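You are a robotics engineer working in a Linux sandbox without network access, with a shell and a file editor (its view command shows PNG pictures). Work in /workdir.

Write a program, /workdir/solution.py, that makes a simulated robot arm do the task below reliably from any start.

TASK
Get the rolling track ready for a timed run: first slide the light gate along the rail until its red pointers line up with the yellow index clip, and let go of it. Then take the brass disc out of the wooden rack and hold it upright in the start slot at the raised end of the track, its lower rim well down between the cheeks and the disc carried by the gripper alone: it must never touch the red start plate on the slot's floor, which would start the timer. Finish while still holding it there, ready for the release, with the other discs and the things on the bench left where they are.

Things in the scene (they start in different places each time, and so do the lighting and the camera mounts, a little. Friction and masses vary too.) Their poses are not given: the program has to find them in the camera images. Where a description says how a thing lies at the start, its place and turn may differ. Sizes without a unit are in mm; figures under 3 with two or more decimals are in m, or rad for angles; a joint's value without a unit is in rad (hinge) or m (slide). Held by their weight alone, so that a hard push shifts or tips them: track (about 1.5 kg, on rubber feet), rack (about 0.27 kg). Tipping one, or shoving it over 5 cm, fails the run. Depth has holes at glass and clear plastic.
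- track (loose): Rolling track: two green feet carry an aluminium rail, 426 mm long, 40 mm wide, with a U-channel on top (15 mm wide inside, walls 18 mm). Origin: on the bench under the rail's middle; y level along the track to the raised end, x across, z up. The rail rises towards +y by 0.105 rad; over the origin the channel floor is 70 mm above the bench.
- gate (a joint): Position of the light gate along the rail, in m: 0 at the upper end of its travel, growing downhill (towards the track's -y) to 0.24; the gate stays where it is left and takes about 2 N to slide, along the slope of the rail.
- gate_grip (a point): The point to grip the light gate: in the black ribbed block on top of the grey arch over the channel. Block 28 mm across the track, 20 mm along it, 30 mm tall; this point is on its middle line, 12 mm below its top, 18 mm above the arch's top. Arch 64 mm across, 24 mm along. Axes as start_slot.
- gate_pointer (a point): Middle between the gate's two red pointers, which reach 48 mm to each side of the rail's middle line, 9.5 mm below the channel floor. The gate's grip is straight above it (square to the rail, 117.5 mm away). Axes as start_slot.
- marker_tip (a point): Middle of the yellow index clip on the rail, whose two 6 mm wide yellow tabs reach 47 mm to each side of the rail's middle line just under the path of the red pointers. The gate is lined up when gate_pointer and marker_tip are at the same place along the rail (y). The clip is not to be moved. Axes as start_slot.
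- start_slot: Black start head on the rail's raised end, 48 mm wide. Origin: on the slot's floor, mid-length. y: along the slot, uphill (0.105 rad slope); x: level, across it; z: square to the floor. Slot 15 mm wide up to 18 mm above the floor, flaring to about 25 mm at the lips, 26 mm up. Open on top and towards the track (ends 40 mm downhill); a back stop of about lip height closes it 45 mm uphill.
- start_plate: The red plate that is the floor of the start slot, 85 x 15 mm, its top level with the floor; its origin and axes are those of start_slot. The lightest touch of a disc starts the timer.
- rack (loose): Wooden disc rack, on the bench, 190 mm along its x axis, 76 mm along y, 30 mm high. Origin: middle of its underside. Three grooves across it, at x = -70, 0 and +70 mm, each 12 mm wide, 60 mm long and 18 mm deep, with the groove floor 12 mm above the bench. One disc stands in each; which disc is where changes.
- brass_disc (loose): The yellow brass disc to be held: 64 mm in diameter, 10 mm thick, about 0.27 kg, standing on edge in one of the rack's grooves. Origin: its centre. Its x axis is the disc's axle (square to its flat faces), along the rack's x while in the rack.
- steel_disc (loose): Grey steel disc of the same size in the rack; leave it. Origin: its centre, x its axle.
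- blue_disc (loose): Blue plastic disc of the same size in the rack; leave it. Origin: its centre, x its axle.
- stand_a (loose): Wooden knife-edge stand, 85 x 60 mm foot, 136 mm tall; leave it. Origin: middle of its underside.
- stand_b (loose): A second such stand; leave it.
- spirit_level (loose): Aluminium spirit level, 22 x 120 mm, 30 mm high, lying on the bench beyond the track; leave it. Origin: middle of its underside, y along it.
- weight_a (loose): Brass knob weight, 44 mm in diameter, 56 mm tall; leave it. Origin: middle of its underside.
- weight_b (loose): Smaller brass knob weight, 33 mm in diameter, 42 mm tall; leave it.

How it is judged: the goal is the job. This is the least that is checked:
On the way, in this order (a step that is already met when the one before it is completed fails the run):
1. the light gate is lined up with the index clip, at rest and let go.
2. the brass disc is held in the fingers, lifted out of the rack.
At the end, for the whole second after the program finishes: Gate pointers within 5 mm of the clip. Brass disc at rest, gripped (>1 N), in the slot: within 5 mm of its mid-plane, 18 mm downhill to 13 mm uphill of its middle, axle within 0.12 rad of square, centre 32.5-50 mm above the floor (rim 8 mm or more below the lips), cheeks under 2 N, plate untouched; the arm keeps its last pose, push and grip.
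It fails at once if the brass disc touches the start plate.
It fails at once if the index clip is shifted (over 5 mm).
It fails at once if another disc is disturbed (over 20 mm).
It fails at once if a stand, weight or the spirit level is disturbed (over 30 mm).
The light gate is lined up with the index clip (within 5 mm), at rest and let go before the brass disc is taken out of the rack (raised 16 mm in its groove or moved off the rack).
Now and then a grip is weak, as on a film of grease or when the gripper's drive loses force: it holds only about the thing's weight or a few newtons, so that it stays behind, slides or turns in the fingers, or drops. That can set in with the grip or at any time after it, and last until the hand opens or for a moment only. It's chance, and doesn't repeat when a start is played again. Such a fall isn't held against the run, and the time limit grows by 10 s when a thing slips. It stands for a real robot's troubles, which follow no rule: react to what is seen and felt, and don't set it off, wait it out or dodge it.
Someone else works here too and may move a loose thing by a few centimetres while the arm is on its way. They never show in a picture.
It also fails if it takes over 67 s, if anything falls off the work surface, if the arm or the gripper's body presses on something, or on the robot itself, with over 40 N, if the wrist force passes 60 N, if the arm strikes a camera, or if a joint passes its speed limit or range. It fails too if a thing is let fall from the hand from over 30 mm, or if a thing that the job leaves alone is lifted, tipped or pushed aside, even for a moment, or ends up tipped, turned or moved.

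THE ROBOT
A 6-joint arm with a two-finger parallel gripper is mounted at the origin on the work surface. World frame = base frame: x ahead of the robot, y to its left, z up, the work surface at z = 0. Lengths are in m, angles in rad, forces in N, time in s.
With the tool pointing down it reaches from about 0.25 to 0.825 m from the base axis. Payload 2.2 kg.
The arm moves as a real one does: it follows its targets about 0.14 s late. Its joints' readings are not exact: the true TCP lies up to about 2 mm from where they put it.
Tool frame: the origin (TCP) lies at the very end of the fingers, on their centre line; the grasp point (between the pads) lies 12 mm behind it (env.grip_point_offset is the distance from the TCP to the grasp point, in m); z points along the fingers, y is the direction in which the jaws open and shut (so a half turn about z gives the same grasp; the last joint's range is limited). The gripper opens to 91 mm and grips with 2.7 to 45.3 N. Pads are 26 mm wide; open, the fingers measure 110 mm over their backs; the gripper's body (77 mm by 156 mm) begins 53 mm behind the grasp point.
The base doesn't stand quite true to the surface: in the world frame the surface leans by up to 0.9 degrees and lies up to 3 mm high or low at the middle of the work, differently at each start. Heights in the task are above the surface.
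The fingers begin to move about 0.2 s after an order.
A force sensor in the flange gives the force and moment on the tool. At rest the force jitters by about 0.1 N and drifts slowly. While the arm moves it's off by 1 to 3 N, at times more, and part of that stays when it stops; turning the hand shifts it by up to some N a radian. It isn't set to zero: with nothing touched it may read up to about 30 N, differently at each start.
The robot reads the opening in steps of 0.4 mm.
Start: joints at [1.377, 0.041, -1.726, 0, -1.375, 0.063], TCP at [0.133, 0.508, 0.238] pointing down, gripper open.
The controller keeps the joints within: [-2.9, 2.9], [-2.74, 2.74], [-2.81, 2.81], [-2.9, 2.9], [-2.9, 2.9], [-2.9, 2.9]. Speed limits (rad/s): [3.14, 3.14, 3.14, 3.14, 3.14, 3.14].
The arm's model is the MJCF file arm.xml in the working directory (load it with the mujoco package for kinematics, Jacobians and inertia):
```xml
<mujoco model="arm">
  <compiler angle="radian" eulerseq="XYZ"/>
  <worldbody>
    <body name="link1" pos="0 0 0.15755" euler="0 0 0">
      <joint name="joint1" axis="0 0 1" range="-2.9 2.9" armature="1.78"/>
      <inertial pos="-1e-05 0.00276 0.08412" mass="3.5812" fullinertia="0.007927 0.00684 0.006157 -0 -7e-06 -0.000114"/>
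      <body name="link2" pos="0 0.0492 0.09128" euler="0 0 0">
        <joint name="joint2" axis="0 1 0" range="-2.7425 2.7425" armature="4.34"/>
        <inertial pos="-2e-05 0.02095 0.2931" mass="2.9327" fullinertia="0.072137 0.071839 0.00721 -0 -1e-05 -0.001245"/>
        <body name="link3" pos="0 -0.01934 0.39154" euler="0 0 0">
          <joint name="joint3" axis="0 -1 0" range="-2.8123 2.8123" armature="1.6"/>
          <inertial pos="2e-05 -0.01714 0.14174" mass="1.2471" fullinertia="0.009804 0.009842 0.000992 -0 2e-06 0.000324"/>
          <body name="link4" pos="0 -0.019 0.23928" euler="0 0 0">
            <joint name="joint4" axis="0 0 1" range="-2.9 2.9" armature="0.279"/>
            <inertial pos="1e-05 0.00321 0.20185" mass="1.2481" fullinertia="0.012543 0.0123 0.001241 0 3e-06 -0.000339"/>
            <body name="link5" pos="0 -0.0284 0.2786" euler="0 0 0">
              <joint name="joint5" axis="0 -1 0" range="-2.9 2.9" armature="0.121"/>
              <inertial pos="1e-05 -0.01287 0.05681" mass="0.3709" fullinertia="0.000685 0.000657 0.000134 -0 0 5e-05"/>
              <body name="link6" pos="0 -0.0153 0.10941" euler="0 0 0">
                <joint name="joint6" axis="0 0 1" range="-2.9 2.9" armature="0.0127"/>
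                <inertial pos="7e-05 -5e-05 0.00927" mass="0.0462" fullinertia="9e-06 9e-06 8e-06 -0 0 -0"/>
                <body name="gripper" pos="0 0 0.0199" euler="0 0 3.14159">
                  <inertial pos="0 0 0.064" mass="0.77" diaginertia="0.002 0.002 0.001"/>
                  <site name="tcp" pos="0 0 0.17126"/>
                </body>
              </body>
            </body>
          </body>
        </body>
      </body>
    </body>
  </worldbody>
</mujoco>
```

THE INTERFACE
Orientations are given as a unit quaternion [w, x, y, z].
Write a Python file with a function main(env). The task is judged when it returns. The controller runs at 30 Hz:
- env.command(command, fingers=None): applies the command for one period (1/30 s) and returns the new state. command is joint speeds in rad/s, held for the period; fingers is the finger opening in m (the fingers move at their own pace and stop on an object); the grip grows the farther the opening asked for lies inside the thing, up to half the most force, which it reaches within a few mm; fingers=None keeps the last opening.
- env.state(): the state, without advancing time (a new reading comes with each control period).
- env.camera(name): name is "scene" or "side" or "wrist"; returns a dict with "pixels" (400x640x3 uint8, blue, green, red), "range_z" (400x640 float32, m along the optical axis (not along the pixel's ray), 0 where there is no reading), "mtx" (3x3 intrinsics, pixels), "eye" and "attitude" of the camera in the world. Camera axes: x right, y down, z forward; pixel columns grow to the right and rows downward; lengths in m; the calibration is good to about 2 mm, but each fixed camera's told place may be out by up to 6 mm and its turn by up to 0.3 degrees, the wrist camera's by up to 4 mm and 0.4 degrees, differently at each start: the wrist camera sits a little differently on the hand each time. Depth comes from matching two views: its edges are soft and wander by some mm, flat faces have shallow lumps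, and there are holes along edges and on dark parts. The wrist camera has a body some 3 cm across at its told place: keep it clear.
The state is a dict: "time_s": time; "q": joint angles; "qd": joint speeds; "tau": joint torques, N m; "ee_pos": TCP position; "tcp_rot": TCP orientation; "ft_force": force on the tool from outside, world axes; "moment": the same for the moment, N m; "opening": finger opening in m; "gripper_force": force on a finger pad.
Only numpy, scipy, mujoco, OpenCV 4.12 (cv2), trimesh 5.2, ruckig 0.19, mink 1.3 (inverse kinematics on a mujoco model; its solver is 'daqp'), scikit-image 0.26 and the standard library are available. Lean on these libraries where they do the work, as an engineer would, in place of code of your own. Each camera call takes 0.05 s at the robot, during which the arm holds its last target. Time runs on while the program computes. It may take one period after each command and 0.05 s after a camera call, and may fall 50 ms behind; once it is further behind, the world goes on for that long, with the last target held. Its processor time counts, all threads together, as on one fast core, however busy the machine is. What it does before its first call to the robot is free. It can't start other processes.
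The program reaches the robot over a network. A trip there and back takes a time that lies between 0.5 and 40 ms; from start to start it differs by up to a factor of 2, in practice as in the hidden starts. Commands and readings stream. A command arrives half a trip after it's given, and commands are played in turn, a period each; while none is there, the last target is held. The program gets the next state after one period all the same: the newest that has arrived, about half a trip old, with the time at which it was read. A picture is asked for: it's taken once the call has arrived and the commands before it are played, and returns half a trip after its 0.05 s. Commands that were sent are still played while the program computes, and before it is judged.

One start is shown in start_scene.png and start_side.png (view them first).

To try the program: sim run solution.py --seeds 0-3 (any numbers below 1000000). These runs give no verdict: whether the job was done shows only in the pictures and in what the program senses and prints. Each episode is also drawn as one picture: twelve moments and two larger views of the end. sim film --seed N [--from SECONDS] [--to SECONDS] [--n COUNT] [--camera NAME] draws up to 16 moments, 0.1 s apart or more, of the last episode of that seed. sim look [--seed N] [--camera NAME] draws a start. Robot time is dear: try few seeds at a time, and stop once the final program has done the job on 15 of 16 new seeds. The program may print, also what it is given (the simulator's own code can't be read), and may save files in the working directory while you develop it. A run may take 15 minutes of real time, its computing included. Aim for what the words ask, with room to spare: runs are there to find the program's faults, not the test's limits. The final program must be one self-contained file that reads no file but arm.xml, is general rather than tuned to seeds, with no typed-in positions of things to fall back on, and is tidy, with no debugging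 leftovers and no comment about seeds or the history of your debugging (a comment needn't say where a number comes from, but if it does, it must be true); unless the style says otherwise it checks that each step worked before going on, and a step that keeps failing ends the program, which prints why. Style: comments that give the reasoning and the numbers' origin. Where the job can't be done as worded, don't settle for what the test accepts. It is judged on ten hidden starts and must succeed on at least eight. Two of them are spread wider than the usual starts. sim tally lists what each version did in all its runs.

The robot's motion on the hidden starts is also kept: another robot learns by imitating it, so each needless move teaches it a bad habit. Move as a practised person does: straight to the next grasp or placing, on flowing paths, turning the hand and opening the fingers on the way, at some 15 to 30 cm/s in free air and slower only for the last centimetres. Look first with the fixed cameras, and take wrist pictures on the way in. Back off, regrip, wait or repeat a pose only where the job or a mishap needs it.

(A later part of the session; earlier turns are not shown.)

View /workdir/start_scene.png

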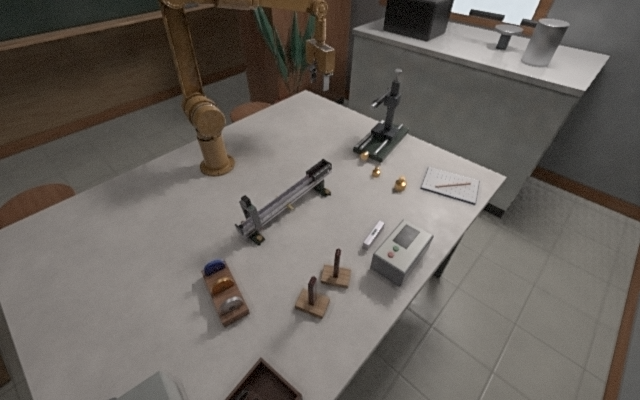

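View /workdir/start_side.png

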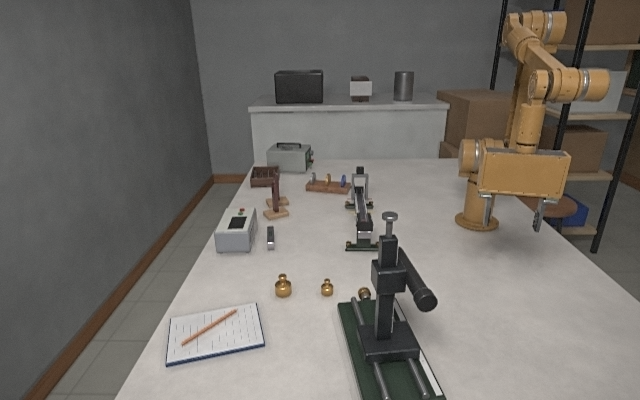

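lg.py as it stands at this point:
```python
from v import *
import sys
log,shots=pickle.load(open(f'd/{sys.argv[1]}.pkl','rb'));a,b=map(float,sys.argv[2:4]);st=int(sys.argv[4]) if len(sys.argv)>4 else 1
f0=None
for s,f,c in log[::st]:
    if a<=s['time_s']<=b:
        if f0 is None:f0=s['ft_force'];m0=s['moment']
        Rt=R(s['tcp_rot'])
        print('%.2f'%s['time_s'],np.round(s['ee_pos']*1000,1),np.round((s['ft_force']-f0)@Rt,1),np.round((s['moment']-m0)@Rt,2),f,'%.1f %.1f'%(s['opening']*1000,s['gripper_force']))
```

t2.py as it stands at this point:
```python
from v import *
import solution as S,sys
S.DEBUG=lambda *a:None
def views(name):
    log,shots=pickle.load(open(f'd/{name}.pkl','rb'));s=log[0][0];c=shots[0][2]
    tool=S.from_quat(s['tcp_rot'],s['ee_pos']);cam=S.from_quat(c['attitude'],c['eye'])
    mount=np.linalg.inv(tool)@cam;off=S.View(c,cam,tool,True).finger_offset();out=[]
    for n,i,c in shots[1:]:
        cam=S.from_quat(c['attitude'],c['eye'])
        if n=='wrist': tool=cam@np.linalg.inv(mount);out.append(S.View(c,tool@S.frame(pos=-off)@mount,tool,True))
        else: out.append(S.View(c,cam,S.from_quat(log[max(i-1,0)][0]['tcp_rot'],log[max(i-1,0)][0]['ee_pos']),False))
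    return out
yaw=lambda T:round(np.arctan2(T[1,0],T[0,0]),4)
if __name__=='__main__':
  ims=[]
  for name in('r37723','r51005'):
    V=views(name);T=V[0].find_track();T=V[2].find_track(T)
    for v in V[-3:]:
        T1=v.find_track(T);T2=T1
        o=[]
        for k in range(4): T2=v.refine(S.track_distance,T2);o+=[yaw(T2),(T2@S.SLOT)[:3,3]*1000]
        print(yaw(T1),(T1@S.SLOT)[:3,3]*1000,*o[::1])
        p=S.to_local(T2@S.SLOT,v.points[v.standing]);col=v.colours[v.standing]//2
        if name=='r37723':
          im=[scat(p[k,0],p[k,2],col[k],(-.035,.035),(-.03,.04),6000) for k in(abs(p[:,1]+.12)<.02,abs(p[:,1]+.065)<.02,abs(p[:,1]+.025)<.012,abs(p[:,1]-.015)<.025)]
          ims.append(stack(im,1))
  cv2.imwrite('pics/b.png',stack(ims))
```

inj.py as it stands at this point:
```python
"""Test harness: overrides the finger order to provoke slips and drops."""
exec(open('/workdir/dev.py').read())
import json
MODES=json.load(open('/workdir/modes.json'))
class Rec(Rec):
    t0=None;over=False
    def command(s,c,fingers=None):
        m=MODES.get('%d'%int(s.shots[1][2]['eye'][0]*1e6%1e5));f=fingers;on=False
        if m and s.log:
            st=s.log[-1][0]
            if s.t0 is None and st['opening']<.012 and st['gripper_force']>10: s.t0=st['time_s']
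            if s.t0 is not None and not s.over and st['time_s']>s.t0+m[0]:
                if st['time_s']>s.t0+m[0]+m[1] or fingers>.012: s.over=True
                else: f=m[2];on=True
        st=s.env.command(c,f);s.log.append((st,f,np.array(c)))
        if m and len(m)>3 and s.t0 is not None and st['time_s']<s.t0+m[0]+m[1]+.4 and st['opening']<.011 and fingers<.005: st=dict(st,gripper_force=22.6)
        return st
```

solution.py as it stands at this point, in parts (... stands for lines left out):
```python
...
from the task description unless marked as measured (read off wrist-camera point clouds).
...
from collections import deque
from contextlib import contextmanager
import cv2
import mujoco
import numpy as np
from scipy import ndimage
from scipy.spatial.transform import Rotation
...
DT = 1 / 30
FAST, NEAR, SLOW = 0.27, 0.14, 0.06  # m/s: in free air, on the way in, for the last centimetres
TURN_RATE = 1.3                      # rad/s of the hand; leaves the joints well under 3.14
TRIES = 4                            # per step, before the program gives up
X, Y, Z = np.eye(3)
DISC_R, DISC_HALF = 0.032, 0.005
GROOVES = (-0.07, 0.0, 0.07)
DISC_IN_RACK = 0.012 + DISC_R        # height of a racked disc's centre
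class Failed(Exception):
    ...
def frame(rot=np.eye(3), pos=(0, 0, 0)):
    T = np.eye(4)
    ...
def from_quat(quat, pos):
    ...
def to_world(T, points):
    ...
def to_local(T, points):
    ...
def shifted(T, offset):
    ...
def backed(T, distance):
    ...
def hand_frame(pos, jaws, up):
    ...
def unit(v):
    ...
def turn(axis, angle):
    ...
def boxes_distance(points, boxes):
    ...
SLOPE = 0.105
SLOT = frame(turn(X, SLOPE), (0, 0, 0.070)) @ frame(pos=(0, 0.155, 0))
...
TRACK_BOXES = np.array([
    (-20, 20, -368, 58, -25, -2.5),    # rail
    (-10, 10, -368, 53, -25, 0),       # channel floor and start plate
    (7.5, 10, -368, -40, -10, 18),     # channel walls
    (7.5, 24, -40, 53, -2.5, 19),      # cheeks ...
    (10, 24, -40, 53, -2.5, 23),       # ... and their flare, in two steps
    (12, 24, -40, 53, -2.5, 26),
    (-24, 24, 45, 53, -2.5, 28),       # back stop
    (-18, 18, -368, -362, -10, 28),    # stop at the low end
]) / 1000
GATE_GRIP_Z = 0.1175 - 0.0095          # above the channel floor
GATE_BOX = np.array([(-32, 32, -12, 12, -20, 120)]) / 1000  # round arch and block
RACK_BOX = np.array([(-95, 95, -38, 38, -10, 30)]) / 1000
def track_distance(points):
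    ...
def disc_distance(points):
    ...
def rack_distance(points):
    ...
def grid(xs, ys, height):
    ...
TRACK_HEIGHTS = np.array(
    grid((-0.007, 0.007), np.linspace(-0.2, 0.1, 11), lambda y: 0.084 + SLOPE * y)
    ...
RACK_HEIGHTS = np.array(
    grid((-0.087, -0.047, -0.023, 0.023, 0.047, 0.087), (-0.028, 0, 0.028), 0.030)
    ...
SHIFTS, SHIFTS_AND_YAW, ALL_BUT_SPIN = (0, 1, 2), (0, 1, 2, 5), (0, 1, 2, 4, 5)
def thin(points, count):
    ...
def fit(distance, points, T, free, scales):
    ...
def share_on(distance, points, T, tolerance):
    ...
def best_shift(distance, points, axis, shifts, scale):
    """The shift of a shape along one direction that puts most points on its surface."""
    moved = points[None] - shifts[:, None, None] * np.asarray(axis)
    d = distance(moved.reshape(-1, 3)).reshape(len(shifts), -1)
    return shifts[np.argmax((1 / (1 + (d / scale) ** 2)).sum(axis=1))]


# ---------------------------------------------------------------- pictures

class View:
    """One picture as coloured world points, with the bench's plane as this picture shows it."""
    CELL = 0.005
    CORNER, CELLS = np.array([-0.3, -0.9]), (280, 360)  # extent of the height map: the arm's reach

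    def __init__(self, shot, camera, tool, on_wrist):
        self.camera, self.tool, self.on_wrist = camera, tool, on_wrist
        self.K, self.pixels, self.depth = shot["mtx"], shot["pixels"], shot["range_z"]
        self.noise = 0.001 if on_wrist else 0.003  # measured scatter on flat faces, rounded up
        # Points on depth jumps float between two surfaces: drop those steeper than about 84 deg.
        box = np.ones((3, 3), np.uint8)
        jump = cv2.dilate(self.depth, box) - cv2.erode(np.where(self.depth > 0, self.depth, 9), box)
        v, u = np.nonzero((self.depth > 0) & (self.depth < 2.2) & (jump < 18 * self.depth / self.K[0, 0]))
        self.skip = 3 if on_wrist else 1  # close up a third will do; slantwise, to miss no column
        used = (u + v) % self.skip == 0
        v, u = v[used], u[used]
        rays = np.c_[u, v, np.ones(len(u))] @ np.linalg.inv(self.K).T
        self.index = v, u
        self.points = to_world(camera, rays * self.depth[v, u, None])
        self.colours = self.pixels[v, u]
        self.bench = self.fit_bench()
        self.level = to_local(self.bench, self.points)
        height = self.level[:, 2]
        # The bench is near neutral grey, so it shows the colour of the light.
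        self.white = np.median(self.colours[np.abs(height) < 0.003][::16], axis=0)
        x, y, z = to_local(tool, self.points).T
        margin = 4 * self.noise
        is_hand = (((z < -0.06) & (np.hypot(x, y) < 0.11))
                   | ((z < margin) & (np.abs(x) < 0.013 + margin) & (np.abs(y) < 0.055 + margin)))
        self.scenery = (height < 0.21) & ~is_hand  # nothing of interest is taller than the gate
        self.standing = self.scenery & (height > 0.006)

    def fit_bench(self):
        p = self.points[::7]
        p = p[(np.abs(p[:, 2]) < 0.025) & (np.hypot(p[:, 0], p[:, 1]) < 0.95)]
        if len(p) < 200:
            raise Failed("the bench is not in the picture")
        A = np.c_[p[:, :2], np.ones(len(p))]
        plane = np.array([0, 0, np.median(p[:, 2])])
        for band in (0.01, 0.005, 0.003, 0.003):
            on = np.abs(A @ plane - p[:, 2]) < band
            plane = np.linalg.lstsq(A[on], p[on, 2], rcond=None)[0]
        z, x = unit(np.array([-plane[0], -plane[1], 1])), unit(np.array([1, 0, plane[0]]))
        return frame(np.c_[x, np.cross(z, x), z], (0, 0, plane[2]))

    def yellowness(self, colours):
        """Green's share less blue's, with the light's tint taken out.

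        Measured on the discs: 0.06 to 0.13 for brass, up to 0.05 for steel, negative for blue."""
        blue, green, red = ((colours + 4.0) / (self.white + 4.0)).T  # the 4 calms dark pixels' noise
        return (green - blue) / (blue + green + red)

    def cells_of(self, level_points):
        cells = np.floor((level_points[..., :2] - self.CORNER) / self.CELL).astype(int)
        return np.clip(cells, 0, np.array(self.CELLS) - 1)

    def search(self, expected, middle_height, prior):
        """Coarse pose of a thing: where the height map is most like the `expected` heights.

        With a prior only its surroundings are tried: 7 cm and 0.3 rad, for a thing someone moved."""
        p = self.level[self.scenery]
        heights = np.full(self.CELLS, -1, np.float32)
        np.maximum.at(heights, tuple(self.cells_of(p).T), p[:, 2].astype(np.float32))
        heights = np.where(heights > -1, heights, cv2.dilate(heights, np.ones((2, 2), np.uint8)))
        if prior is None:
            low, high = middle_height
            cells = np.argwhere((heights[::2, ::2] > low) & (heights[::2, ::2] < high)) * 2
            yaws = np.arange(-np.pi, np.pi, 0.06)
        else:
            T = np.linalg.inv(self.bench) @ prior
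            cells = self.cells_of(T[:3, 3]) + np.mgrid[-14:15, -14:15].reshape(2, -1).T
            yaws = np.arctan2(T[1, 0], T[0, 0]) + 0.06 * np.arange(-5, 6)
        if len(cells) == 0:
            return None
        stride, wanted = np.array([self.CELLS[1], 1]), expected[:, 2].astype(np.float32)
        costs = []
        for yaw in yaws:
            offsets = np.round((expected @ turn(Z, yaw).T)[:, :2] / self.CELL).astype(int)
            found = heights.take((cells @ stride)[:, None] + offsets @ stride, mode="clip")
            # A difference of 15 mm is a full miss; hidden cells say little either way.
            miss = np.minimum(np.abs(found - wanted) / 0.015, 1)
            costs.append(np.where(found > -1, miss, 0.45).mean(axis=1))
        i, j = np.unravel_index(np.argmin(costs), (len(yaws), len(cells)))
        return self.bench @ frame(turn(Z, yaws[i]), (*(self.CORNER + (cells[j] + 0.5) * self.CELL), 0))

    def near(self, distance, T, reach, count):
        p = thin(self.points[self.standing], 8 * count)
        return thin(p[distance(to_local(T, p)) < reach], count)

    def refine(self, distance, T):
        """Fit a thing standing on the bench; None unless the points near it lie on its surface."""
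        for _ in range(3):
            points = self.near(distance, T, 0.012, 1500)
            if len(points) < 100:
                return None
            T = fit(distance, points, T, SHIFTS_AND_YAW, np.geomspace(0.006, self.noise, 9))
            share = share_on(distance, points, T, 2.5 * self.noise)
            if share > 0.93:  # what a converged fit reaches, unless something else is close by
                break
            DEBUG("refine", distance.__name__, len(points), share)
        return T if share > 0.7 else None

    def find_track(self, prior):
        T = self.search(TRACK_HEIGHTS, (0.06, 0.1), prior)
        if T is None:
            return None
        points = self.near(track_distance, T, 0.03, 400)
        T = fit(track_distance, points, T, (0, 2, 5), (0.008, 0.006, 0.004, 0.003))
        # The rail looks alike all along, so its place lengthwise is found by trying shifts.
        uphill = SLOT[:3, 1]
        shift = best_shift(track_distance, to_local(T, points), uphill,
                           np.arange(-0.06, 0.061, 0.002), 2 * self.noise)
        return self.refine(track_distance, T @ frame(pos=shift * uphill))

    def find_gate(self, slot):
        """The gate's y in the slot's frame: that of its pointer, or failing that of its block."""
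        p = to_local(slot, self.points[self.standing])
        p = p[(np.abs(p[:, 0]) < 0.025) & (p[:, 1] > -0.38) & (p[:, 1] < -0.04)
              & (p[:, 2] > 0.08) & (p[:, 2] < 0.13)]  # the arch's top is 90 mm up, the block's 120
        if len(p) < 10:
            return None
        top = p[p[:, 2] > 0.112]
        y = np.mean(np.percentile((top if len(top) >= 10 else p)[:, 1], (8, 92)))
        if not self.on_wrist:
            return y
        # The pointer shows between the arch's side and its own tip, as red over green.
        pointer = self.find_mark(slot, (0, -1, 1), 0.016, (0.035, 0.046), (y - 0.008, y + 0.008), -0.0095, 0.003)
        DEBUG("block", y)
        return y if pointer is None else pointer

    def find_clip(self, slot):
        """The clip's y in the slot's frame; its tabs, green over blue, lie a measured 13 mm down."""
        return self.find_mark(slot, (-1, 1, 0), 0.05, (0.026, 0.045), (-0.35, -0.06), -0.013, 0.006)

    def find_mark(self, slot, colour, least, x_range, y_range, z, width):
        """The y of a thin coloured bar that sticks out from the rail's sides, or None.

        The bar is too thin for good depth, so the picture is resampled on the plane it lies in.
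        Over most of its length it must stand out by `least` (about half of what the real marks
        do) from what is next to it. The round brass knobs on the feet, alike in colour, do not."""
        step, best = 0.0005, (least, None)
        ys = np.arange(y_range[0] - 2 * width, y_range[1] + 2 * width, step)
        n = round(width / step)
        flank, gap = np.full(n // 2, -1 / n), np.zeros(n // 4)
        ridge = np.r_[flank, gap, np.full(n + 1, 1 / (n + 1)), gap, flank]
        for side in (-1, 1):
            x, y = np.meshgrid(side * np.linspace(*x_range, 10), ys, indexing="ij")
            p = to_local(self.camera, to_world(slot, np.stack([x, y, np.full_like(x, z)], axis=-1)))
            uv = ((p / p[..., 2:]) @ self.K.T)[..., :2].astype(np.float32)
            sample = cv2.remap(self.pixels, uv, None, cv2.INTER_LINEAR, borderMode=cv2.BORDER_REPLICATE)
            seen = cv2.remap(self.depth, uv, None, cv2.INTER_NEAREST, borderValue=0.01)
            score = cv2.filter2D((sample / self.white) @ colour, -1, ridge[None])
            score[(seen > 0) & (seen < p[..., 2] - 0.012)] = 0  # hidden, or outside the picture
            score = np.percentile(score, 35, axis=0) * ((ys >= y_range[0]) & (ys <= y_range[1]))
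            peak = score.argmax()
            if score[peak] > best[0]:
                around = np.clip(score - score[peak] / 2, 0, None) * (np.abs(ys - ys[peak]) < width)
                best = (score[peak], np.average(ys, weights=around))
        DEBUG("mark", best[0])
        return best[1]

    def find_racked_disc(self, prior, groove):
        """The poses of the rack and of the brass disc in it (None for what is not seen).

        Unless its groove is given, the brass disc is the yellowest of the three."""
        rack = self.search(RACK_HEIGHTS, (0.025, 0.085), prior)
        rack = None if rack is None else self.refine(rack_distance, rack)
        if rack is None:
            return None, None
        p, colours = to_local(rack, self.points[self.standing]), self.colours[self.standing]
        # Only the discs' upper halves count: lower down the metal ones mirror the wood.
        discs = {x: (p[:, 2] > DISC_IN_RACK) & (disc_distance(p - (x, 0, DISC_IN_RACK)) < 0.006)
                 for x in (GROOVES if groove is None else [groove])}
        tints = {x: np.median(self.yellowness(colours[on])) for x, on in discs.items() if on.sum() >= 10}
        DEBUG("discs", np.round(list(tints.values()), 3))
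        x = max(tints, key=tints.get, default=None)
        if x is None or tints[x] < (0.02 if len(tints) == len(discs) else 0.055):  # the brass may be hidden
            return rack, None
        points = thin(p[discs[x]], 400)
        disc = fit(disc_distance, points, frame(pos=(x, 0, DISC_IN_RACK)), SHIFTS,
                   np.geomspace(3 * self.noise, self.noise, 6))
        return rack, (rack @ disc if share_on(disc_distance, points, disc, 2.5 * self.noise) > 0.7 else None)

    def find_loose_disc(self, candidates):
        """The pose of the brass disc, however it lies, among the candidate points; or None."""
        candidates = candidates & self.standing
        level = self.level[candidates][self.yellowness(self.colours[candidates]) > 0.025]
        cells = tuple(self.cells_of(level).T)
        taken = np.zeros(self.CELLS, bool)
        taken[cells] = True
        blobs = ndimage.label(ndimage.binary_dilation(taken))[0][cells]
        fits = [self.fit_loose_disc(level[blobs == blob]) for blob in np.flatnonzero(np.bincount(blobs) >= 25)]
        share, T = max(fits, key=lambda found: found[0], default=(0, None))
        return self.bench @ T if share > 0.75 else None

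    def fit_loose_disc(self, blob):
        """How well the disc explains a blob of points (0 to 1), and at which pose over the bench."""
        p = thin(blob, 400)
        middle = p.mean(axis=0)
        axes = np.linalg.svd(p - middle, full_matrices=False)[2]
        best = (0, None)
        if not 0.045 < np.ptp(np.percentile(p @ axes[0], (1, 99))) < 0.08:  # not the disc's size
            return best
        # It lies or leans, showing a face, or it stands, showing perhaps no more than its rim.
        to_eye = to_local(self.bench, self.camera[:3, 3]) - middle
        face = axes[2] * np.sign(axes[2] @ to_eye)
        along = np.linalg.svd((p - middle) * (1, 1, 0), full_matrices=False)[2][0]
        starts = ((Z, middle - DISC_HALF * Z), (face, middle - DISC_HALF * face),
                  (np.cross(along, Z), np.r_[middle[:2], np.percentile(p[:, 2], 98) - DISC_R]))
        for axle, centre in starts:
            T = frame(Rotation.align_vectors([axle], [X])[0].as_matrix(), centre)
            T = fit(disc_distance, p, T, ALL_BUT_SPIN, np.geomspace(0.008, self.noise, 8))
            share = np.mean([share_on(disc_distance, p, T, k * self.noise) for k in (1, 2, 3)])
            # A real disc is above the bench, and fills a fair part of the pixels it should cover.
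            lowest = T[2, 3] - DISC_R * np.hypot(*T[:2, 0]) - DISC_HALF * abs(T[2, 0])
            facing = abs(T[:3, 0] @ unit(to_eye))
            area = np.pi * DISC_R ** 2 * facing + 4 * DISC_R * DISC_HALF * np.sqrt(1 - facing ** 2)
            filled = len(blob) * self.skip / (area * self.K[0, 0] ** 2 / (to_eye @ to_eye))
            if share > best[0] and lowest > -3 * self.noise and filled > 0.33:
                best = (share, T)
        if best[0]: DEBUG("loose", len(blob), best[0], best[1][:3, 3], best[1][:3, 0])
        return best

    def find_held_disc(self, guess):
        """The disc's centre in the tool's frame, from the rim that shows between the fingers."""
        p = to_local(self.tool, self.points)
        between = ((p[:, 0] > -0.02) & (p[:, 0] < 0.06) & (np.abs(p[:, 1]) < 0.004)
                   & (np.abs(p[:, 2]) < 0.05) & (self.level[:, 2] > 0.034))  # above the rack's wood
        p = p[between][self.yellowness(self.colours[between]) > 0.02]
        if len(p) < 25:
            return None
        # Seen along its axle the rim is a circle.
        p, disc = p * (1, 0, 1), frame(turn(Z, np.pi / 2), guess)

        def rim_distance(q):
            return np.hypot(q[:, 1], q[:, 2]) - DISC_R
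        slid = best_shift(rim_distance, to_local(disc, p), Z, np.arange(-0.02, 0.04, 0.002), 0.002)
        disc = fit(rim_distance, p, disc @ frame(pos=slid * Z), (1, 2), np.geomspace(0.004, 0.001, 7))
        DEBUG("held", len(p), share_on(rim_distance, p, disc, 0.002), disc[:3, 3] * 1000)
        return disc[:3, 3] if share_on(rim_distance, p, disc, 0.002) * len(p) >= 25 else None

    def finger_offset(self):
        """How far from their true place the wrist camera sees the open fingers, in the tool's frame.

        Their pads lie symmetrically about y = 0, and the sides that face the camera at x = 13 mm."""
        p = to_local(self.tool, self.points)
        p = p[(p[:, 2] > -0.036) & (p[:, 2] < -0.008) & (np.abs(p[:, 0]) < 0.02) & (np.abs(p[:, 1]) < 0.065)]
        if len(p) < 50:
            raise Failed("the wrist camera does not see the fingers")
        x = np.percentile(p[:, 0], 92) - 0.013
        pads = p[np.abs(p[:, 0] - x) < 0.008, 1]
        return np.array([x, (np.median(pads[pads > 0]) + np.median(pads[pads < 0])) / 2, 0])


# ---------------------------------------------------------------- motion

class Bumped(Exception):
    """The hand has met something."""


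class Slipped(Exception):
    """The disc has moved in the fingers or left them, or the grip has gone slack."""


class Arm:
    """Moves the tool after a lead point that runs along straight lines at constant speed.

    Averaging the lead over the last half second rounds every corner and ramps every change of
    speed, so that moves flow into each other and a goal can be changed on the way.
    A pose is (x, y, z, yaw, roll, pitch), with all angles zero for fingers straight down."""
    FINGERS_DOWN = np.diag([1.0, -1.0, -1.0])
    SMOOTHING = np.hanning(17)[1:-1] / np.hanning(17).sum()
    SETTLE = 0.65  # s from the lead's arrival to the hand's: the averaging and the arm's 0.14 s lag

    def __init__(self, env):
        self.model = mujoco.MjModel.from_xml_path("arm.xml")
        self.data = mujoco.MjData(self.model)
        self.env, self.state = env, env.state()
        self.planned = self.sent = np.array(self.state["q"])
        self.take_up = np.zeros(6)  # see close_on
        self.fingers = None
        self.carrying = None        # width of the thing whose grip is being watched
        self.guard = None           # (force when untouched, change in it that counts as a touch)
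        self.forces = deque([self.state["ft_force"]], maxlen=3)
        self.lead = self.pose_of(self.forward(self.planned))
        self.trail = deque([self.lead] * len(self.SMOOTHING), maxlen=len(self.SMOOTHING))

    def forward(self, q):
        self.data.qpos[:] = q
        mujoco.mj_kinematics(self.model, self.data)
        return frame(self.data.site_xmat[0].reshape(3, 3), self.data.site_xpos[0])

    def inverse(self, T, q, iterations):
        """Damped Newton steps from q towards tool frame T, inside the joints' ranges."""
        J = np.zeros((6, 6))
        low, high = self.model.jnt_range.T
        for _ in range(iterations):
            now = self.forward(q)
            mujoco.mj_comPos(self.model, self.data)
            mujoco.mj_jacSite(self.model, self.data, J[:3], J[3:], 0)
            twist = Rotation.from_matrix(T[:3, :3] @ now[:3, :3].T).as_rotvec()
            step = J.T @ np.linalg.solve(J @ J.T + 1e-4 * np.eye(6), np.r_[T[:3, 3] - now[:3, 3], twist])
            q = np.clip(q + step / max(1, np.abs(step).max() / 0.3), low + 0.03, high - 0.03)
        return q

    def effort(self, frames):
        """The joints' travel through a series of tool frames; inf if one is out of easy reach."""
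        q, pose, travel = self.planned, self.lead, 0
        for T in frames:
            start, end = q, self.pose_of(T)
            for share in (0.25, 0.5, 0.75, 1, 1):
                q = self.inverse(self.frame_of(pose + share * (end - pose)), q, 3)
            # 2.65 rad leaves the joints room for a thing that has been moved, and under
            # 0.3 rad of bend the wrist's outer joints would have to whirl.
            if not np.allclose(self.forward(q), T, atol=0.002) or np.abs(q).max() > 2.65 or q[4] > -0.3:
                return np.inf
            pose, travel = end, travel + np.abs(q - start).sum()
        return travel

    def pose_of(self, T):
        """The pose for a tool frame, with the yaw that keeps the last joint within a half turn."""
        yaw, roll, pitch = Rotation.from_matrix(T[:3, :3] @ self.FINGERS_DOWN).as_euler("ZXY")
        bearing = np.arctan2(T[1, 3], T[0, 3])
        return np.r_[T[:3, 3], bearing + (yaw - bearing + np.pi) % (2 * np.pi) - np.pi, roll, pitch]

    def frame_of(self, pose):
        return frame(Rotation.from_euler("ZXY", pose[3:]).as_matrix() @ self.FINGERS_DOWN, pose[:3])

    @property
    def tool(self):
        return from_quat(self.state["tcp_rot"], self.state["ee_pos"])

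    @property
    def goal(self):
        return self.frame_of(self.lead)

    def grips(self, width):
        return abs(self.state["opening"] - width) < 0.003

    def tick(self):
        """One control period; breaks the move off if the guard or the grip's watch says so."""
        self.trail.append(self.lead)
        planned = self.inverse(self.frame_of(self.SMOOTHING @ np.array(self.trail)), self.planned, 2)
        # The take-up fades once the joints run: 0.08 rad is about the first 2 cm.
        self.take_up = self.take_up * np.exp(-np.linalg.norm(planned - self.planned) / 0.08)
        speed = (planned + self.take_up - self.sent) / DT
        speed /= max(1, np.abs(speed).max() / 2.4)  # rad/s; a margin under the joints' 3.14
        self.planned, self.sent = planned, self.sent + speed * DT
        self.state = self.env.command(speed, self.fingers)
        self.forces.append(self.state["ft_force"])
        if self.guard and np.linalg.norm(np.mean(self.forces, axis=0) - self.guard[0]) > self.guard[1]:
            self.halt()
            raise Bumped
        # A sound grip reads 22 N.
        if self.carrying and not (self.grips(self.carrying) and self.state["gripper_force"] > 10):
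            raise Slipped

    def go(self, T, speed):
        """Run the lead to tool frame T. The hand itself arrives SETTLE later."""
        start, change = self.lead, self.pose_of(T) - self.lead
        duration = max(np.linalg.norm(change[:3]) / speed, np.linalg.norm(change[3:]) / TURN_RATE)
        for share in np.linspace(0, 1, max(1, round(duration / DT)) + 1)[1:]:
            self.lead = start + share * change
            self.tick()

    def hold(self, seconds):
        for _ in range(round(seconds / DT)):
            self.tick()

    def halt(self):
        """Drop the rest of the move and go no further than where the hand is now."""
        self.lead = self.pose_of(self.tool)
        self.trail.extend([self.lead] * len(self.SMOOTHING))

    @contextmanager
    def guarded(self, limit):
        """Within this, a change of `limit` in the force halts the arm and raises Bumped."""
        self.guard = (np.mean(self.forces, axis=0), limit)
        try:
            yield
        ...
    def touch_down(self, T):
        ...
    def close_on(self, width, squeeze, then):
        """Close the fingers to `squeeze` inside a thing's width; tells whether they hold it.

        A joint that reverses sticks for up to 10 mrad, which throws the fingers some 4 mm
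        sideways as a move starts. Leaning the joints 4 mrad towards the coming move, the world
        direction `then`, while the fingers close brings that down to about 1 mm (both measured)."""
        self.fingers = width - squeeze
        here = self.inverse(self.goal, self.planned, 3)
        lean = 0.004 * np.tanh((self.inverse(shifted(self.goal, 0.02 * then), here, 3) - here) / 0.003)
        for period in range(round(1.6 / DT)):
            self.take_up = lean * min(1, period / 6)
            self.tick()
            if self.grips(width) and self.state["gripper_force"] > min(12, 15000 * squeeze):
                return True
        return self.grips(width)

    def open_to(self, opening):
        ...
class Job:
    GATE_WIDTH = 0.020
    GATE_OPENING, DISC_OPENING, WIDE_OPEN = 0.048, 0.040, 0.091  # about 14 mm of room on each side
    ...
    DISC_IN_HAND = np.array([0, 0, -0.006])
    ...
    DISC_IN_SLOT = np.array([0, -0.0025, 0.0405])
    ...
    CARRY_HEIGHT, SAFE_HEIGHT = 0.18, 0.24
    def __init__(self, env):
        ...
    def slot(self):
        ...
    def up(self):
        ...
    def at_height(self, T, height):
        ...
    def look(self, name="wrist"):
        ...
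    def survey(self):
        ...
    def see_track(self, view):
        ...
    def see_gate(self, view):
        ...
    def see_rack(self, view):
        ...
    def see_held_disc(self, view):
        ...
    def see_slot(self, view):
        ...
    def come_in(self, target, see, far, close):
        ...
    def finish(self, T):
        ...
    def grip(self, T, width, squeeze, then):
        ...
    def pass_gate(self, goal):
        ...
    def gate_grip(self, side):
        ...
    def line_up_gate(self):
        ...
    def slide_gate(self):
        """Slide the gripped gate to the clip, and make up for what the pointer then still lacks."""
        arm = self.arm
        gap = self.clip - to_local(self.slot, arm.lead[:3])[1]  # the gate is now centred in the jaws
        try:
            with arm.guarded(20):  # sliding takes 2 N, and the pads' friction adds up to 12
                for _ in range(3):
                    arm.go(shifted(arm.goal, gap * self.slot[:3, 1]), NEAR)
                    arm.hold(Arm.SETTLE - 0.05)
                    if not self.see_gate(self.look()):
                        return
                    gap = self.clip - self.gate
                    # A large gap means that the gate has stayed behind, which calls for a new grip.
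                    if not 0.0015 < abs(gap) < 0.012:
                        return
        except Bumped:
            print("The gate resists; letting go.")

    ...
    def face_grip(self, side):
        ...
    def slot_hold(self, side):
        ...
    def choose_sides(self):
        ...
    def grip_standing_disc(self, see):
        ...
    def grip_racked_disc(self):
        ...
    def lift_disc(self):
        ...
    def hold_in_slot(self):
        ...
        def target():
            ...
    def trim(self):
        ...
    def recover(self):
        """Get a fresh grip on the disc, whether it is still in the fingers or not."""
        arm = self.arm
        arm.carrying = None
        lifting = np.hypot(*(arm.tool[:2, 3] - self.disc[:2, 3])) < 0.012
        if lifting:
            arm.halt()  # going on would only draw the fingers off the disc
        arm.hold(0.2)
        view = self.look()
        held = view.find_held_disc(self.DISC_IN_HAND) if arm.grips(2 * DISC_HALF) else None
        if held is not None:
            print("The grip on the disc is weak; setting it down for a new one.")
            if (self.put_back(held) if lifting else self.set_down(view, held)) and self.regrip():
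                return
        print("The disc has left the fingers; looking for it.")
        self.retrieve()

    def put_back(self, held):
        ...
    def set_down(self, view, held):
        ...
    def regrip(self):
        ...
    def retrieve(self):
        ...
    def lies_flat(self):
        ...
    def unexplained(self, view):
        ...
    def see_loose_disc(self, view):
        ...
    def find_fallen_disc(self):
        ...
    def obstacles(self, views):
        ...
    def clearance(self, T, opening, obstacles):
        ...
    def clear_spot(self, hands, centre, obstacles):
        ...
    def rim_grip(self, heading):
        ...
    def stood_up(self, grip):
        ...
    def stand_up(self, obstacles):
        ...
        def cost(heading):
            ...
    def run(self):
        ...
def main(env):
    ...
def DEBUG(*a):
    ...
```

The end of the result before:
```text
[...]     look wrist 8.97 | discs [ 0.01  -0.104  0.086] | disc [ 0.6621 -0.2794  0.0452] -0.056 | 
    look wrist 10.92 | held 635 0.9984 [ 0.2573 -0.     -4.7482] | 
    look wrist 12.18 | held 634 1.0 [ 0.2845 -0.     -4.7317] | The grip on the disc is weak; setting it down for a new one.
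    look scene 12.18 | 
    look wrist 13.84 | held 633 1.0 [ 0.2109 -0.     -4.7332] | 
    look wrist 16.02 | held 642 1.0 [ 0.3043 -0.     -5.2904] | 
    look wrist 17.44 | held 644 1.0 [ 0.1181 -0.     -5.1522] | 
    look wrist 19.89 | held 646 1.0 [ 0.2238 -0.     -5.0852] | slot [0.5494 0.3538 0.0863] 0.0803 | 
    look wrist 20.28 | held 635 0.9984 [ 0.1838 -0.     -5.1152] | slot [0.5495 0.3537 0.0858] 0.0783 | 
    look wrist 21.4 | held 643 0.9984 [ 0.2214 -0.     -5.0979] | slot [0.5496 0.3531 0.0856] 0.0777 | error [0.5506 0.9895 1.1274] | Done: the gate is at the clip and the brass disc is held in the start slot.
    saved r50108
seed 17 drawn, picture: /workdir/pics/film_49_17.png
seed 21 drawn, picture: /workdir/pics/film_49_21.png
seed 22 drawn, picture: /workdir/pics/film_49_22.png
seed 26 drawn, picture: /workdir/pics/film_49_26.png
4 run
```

```bash
cd /workdir; python lg.py r55055 10.2 13.2 2; echo; python lg.py r50242 10.1 12.0 2; python -c "
from t2 import *
S.DEBUG=print
V=views('r50242');T=V[0].find_track(None);T=V[-2].find_track(T);v=V[-1]
T0=v.search(S.TRACK_HEIGHTS,0,T);print(yaw(T0),T0[:3,3],T[:3,3])
for Ti in (T,v.find_track(T)):
  for k in range(3):
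    Ti=v.refine(S.track_distance,Ti);p=v.near(S.track_distance,Ti,.012,3000);print(yaw(Ti),(Ti@S.SLOT)[:3,3],len(p),[S.share_on(S.track_distance,p,Ti,t) for t in(.001,.0025)])
"
```

```text
10.22 [ 613.3 -201.5   38. ] [0. 0. 0.] [0. 0. 0.] 0.0 19.1 0.0
10.29 [ 613.3 -201.5   38. ] [ 0.3 -0.   0.3] [-0.16  0.04  0.02] 0.0 11.5 1.1
10.36 [ 613.3 -201.5   38. ] [ 0.7 -0.4 -0.4] [0.14 0.01 0.01] 0.0 9.9 22.6
10.43 [ 613.3 -201.5   38. ] [ 0.5 -0.3 -0.8] [0.11 0.02 0.01] 0.0 9.9 22.6
10.49 [ 613.3 -201.5   38. ] [ 0.4 -0.7 -0.1] [0.12 0.   0.02] 0.0 9.9 22.6
10.56 [ 613.3 -201.5   38. ] [ 0.6 -0.4  1.1] [0.12 0.03 0.01] 0.0 9.9 8.7
10.62 [ 612.8 -201.4   39.1] [-0.3 -0.3  1.1] [ 0.1  -0.05 -0.  ] 0.0 9.9 7.7
10.69 [ 612.9 -201.4   39.6] [ 0.  -0.4  1.1] [-0.    0.   -0.01] 0.0 9.9 7.6
10.76 [ 612.9 -201.4   39.6] [ 0.1 -0.6  0.8] [ 0.02  0.   -0.01] 0.0 9.9 7.6
10.88 [ 612.9 -201.4   39.6] [-0.1 -0.5  0.8] [ 0.01  0.   -0.01] 0.022 9.9 7.6
10.95 [ 613.4 -201.6   40.2] [-0.1 -0.9  2.9] [ 0.05 -0.01 -0.02] 0.022 9.9 22.7
11.02 [ 613.6 -201.7   40.5] [-0.8  0.9  3.7] [-0.24 -0.1   0.02] 0.022 9.9 22.7
11.08 [ 614.4 -202.    41.4] [-1.1 -0.9 -0.1] [ 0.02 -0.03 -0.04] 0.022 13.5 0.0
11.15 [ 615.2 -202.2   42.4] [-0.3 -0.5 -0.1] [0. 0. 0.] 0.022 19.5 0.0
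11.22 [ 615.5 -202.3   42.8] [-0.1  0.2 -0. ] [ 0.01 -0.02  0.  ] 0.022 21.4 0.0
11.33 [ 615.5 -202.3   42.8] [-0.  -0.1 -0. ] [ 0.01 -0.02 -0.01] 0.022 21.8 0.0
11.40 [ 615.5 -202.3   42.8] [-0.3  0.2  0.2] [-0.   -0.01 -0.01] 0.022 21.8 0.0
11.47 [ 615.5 -202.3   42.8] [-0.4  0.   0.3] [ 0.   -0.03 -0.01] 0.022 21.8 0.0
11.53 [ 615.5 -202.3   42.8] [0.1 0.  0.5] [-0.01 -0.01 -0.01] 0.022 21.8 0.0
11.60 [ 615.5 -202.3   42.8] [-0.3 -0.1  0.2] [ 0.01 -0.01 -0.01] 0.022 21.8 0.0
11.67 [ 615.5 -202.3   42.8] [-0.5  0.   0.3] [-0.01 -0.04 -0.01] 0.022 21.8 0.0
11.73 [ 616.5 -202.5   42.8] [0.1 0.2 1. ] [-0.02 -0.03  0.01] 0.022 21.8 0.0
11.80 [ 617.5 -202.8   42.8] [1.  0.  0.7] [-0.02 -0.    0.02] 0.022 21.8 0.0
11.87 [ 617.9 -202.9   42.6] [0.8 0.6 0. ] [-0.02  0.01  0.03] 0.0 21.8 0.0
11.93 [ 616.7 -202.6   40.5] [-0.6  0.8  0.1] [-0.03 -0.03  0.01] 0.0 21.8 0.0
12.00 [ 615.2 -202.2   38.4] [0.1 1.5 0.8] [-0.04 -0.03  0.03] 0.0 21.8 0.0
12.07 [ 614.7 -202.    37.8] [0.2 1.7 0.2] [-0.01  0.    0.04] 0.0 18.3 0.0
12.13 [ 614.7 -202.    37.8] [ 0.   1.4 -0.2] [-0.01 -0.01  0.04] 0.0 11.9 0.0
12.20 [ 614.7 -202.    37.8] [-0.3  1.4 -0.2] [-0.15 -0.01  0.02] 0.0 9.9 22.6
12.27 [ 614.7 -202.    37.8] [0.5 2.2 0.1] [-0.29  0.15  0.05] 0.0 9.9 22.6
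12.33 [ 614.7 -201.9   37.9] [ 0.6  2.8 -0.4] [-0.36  0.13  0.03] 0.0 9.9 22.6
12.40 [ 614.7 -201.8   37.8] [ 0.4  3.  -0.7] [-0.44  0.13  0.01] 0.014 9.9 22.6
12.47 [ 614.8 -201.5   37.8] [1.4 2.  0.3] [-0.2   0.28  0.  ] 0.014 9.9 22.6
12.53 [ 613.3 -200.5   38.2] [-0.1  1.4  4. ] [-0.02 -0.04  0.04] 0.014 9.9 22.6
12.60 [ 611.7 -199.6   41.4] [0.3 0.3 1.3] [-0.01 -0.02  0.02] 0.014 12.7 0.0
12.67 [ 611.6 -199.4   44.6] [ 0.6  0.2 -1.3] [0.04 0.02 0.02] 0.0 13.5 0.0
12.73 [ 611.6 -199.4   44.5] [ 0.6 -0.1 -0.6] [0.02 0.04 0.03] 0.0 13.9 0.0
12.85 [ 612.3 -199.6   43.9] [-0.4  0.4  0.1] [ 0.01 -0.01  0.  ] 0.04 13.5 0.0
12.92 [ 612.4 -199.6   43.4] [-0.8  2.2 -3.7] [-0.41 -0.09 -0.02] 0.04 9.9 22.7
12.98 [ 612.4 -199.7   43.4] [-1.4  2.2 -6.9] [-0.42 -0.24 -0.02] 0.04 9.9 22.7
13.05 [ 612.5 -199.6   42.9] [-1.2  0.6  1. ] [-0.02 -0.07 -0.02] 0.04 11.1 0.0
13.12 [ 612.6 -199.6   42.2] [-1.   0.3  0.7] [ 0.02 -0.04 -0.  ] 0.04 16.7 0.0

10.15 [ 626.6 -162.3   43.2] [0. 0. 0.] [0. 0. 0.] 0.00999 9.9 22.6
10.22 [ 625.7 -162.2   44. ] [1.6 0.4 2.3] [-0.07  0.08  0.01] 0.00999 9.9 5.4
10.28 [ 624.8 -162.    46.7] [ 0.7 -1.1  3.5] [0.22 0.11 0.04] 0.00999 9.9 3.4
10.35 [ 624.5 -161.8   51.5] [ 1.  -0.8  2.2] [0.16 0.06 0.04] 0.00999 9.9 2.2
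10.42 [ 625.  -161.8   59.2] [ 1.2  0.  -1.3] [-0.07  0.04  0.02] 0.00999 9.9 0.2
10.48 [ 626.2 -162.1   68.5] [2.1 0.7 0.3] [-0.03  0.06  0.02] 0.00999 9.9 0.5
10.60 [ 628.4 -162.5   83.4] [ 0.7 -0.3 -3.2] [-0.07  0.08  0.01] 0.00999 9.9 0.0
10.67 [ 628.9 -162.5   83. ] [ 0.9 -0.3 -2.4] [-0.05  0.06  0.02] 0.00999 9.9 0.0
10.73 [ 630.7 -162.9   80.7] [ 1.1 -0.7 -2.6] [-0.02  0.05  0.03] 0.00999 9.9 0.0
10.86 [ 631.5 -163.3   78.5] [  1.1   1.2 -13.3] [-0.23  0.02 -0.  ] 0.022 9.9 5.6
10.93 [ 631.6 -163.4   78.5] [  1.1   1.3 -13.3] [-0.25  0.02  0.  ] 0.022 9.9 5.6
10.99 [ 631.7 -163.4   78.5] [  1.    1.3 -13.5] [-0.25  0.03  0.01] 0.022 9.9 5.6
11.06 [ 631.8 -163.4   78.5] [  1.    1.  -11.8] [-0.21  0.04 -0.02] 0.022 13.9 4.9
11.12 [ 631.7 -163.4   78.4] [ 1.3  1.1 -9.6] [-0.21  0.02 -0.02] 0.022 19.5 3.8
11.19 [ 631.7 -163.4   78.3] [ 1.   1.2 -8.8] [-0.21  0.02 -0.01] 0.022 21.4 3.3
11.31 [ 631.7 -163.4   78.3] [ 1.1  0.3 -8.5] [-0.1   0.03 -0.01] 0.04 21.8 3.2
11.38 [ 631.7 -163.4   78.3] [ 1.   0.3 -8.7] [-0.08  0.04 -0.01] 0.04 21.8 3.1
11.44 [ 631.7 -163.4   78.3] [ 1.3  0.1 -8.3] [-0.07  0.03 -0.01] 0.04 21.8 3.1
11.51 [ 631.7 -163.4   78.3] [ 0.8  0.4 -7.7] [-0.06  0.03  0.  ] 0.04 23.4 2.7
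11.62 [ 632.8 -163.3   77.9] [ 1.  -3.3 -7.6] [ 0.6   0.05 -0.01] 0.04 34.1 2.6
11.69 [ 632.8 -163.2   77.9] [ 0.8 -2.9 -8. ] [ 0.47  0.07 -0.03] 0.04 38.5 2.9
11.76 [ 632.8 -163.2   77.9] [ 0.8 -2.8 -8.2] [ 0.46  0.05 -0.  ] 0.04 39.7 2.9
11.88 [ 632.7 -163.2   78. ] [ 1.2 -3.5 -6.4] [ 0.65  0.12 -0.02] 0.04 40.1 2.0
11.94 [ 630.  -162.7   79.1] [ 0.9  0.5 -1.4] [-0.05  0.03  0.02] 0.04 40.1 0.0
-0.1583 [0.4724 0.1425 0.0038] [0.4764 0.1479 0.0046]
-0.1634 [0.5033 0.2998 0.09  ] 3000 [np.float64(0.8006666666666666), np.float64(0.9753333333333334)]
-0.1636 [0.5033 0.2998 0.09  ] 3000 [np.float64(0.8006666666666666), np.float64(0.9753333333333334)]
-0.1636 [0.5033 0.2998 0.09  ] 3000 [np.float64(0.8006666666666666), np.float64(0.9753333333333334)]
-0.1653 [0.5035 0.2996 0.09  ] 3000 [np.float64(0.804), np.float64(0.9753333333333334)]
-0.1636 [0.5033 0.2998 0.09  ] 3000 [np.float64(0.804), np.float64(0.9753333333333334)]
-0.1636 [0.5033 0.2998 0.09  ] 3000 [np.float64(0.804), np.float64(0.9753333333333334)]
```

```bash
cd /workdir; python - <<'E'
s=open('solution.py').read()
def rep(a,b):
    global s
    assert s.count(a)==1,a
    s=s.replace(a,b)
def between(a,b,new):
    global s
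    i=s.index(a);j=s.index(b,i);s=s[:i]+new+s[j:]
between('    def halt(self)','    @contextmanager','''    def halt(self, T):
        """Drop the rest of the move and stay at tool frame T."""
        self.lead, self.take_up = self.pose_of(T), np.zeros(6)
        self.trail.extend([self.lead] * len(self.SMOOTHING))

''')
rep("            self.halt()\n","            self.halt(self.tool)  # the commands are ahead of the hand: call them back\n")
rep('''            arm.halt()  # going on would only draw the fingers off the disc
        arm.hold(0.2)''','''            arm.halt(arm.forward(arm.planned))  # going on would only draw the fingers off the disc
        arm.hold(0.25)''')
rep('''# A sound grip reads 22 N.''','''# A sound grip reads a steady 22.6 N.''')
rep('''self.state["gripper_force"] > 10)''','''self.state["gripper_force"] > 16)''')
rep("min(12, 15000 * squeeze)","min(18, 15000 * squeeze)")
between('        for _ in range(3):\n            points = self.near(distance','    def find_track','''        for widest in (0.006, 0.003, 0.003):  # until it has settled
            points, start = self.near(distance, T, 0.012, 1500), T
            if len(points) < 100:
                return None
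            T = fit(distance, points, T, SHIFTS_AND_YAW, np.geomspace(widest, self.noise, 8))
            if np.abs(to_local(T, points) - to_local(start, points)).max() < self.noise:
                break
        share = share_on(distance, points, T, 2.5 * self.noise)
        if share < 0.9: DEBUG("refine", distance.__name__, len(points), share)
        return T if share > 0.7 else None

''')
rep('''        return self.bench @ frame(turn(Z, yaws[i]), (*(self.CORNER + (cells[j] + 0.5) * self.CELL), 0))
''','''        T = self.bench @ frame(turn(Z, yaws[i]), (*(self.CORNER + (cells[j] + 0.5) * self.CELL), 0))
        if prior is not None and np.linalg.norm((T - prior)[:2, 3]) < 0.012 and T[:3, 0] @ prior[:3, 0] > 0.997:
            return on_bench  # within the search's own steps of the prior, which is the finer start
        return T
''')
rep('''            T = np.linalg.inv(self.bench) @ prior
            cells = self.cells_of(T[:3, 3]) + np.mgrid[-14:15, -14:15].reshape(2, -1).T
            yaws = np.arctan2(T[1, 0], T[0, 0]) + 0.06 * np.arange(-5, 6)
''','''            T = np.linalg.inv(self.bench) @ prior
            heading = np.arctan2(T[1, 0], T[0, 0])
            on_bench = self.bench @ frame(turn(Z, heading), (*T[:2, 3], 0))
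            cells = self.cells_of(T[:3, 3]) + np.mgrid[-14:15, -14:15].reshape(2, -1).T
            yaws = heading + 0.06 * np.arange(-5, 6)
''')
open('solution.py','w').write(s)
E
echo '{"47586":[2.1,0.3,0.014],"50242":[0.1,9,0.00999,1],"55055":[2.0,0.3,0.014],"50108":[0.75,0.3,0.014]}' > modes.json
sim run inj.py --seeds 17,21,22,26 2>&1 | grep -v -e 'gate/clip' -e '^ *$' -e '^ *look [a-z]* [0-9.]* | $' | cut -c1-300
```

```text
seed 17: ran (23.75 s, 0.08 s of it while the program computed)
  peaks (forces smoothed over 0.04 s; joint_speed as a share of its limit): {'wrist_N': 7.29, 'joint_speed': 0.26}
  printed:
    look wrist 8.62 | discs [ 0.039 -0.109  0.08 ] | disc [ 0.5756 -0.2712  0.0447] 0.1261 | 
    look wrist 9.17 | discs [ 0.022 -0.105  0.082] | disc [ 0.5763 -0.2715  0.0451] 0.1225 | 
    look wrist 11.08 | held 618 0.9951 [-1.1212  0.     -4.8676] | 
    look wrist 13.14 | The disc has left the fingers; looking for it.
    look scene 14.18 | loose 96 0.9028 [0.5667 0.2217 0.0269] [-0.9992 -0.0368  0.0183] | 
    look scene 14.58 | loose 102 0.9739 [0.5664 0.2499 0.0282] [-0.9998 -0.0014  0.0208] | 
    look side 14.98 | loose 62 0.957 [0.5644 0.2804 0.0316] [0.9602 0.2341 0.1526] | 
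    look scene 15.44 | loose 85 0.9725 [0.5657 0.2878 0.0272] [-0.9987 -0.0139  0.0488] | 
    look scene 15.85 | loose 91 0.9853 [0.5665 0.2944 0.0273] [ 0.9956 -0.0807 -0.0469] | 
    look wrist 16.82 | loose 89 0.9363 [0.5644 0.309  0.0315] [ 0.9968 -0.0761  0.0257] | 
    look wrist 17.34 | loose 142 0.9484 [0.5663 0.3091 0.0315] [ 0.9959 -0.0209  0.0879] | loose 325 0.4021 [0.5839 0.4093 0.0268] [-0.012  -0.1163  0.9931] | 
    look wrist 17.93 | loose 319 0.9791 [0.564  0.3082 0.0315] [ 0.9998  0.0057 -0.0178] | loose 538 0.4567 [0.5831 0.4071 0.0261] [-0.0421 -0.1617  0.9859] | 
    look wrist 19.91 | held 621 0.9968 [ 0.6023 -0.     -4.4201] | 
    look wrist 20.93 | held 613 0.9967 [ 0.6887 -0.     -4.3566] | slot [0.6731 0.2063 0.0938] -0.0542 | 
    look wrist 21.32 | held 617 0.9984 [ 0.6602 -0.     -4.3678] | slot [0.6736 0.2055 0.0944] -0.0564 | 
    look wrist 22.4 | held 630 0.9921 [ 0.5657 -0.     -4.3653] | slot [0.6742 0.2061 0.0945] -0.0581 | error [ 0.1075 -0.3681  1.141 ] | Done: the gate is at the clip and the brass disc is held in the start slot.
    saved r47586
seed 21: stopped at 11.87 s: the force at the wrist passed 60 N (11.87 s, 0.07 s of it while the program computed)
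  peaks (forces smoothed over 0.04 s; joint_speed as a share of its limit): {'wrist_N': 61.3, 'joint_speed': 0.24}
  printed:
    look wrist 8.03 | discs [ 0.077 -0.006 -0.127] | disc [ 0.6259 -0.1623  0.0477] -2.9405 | 
    look wrist 8.61 | discs [ 0.077 -0.006 -0.132] | disc [ 0.6259 -0.1624  0.048 ] -2.942 | 
    look wrist 10.56 | held 395 0.9949 [-0.1633  0.     20.2633] | 
    look wrist 10.88 | held 218 0.3899 [ 15.2882  -0.     -22.3891] | The grip on the disc is weak; setting it down for a new one.
seed 22: stopped at 18.63 s: the arm or the gripper's body pressed on something with over 40 N (18.63 s, 0.07 s of it while the program computed)
  peaks (forces smoothed over 0.04 s; joint_speed as a share of its limit): {'wrist_N': 45.71, 'joint_speed': 0.58}
  printed:
    look wrist 8.47 | discs [ 0.076 -0.131  0.026] | disc [ 0.6128 -0.2016  0.0423] -2.52 | 
    look wrist 9.02 | discs [ 0.08  -0.129  0.012] | disc [ 0.6129 -0.2013  0.0429] -2.5203 | 
    look wrist 10.97 | held 639 0.9984 [-0.8016  0.     -4.9412] | 
    look wrist 12.93 | The disc has left the fingers; looking for it.
    look scene 13.96 | loose 33 0.899 [ 0.0176 -0.0658  0.1944] [ 0.1142 -0.9442 -0.3088] | 
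    look side 14.37 | loose 121 0.9697 [0.5857 0.1716 0.0029] [-0.0023  0.0043  1.    ] | 
    look scene 14.82 | loose 31 0.8387 [ 0.0283 -0.0691  0.1923] [-0.1392  0.6057  0.7834] | 
    look scene 15.68 | loose 30 0.7889 [ 0.0244 -0.0693  0.1973] [-0.0971  0.4317  0.8968] | 
    look scene 16.09 | loose 31 0.914 [ 0.0279 -0.0649  0.1962] [ 0.1749 -0.9306 -0.3216] | loose 28 0.8929 [0.5709 0.1409 0.0349] [-0.5423 -0.8244 -0.1623] | 
seed 26: ran (14.52 s, 0.07 s of it while the program computed)
  peaks (forces smoothed over 0.04 s; joint_speed as a share of its limit): {'wrist_N': 9.94, 'joint_speed': 0.23}
  printed:
    look wrist 8.43 | discs [ 0.016 -0.111  0.082] | disc [ 0.6617 -0.279   0.0445] -0.0516 | 
    look wrist 8.97 | discs [ 0.008 -0.105  0.086] | disc [ 0.662  -0.2793  0.0452] -0.0559 | 
    look wrist 10.89 | held 642 1.0 [ 0.4656 -0.     -4.8099] | 
    look wrist 11.58 | The disc has left the fingers; looking for it.
    look wrist 12.03 | refine rack_distance 1500 0.756 | discs [] | 
    look wrist 12.72 | loose 824 0.925 [ 0.6339 -0.2776  0.0351] [0.004  0.0042 1.    ] | loose 206 0.6958 [ 0.74   -0.0757  0.0129] [-0.0089 -0.0194  0.9998] | 
    look wrist 13.12 | loose 732 0.935 [ 0.6341 -0.2775  0.035 ] [0.002  0.0041 1.    ] | 
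    look scene 13.12 | The disc lies flat; standing it up.
    costs [inf inf inf inf inf inf inf inf inf inf inf inf inf inf inf inf] | Stopped: the fallen disc lies where the hand cannot get at it.
    saved r50108
seed 17 drawn, picture: /workdir/pics/film_53_17.png
seed 21 drawn, picture: /workdir/pics/film_53_21.png
seed 22 drawn, picture: /workdir/pics/film_53_22.png
seed 26 drawn, picture: /workdir/pics/film_53_26.png
4 run
```

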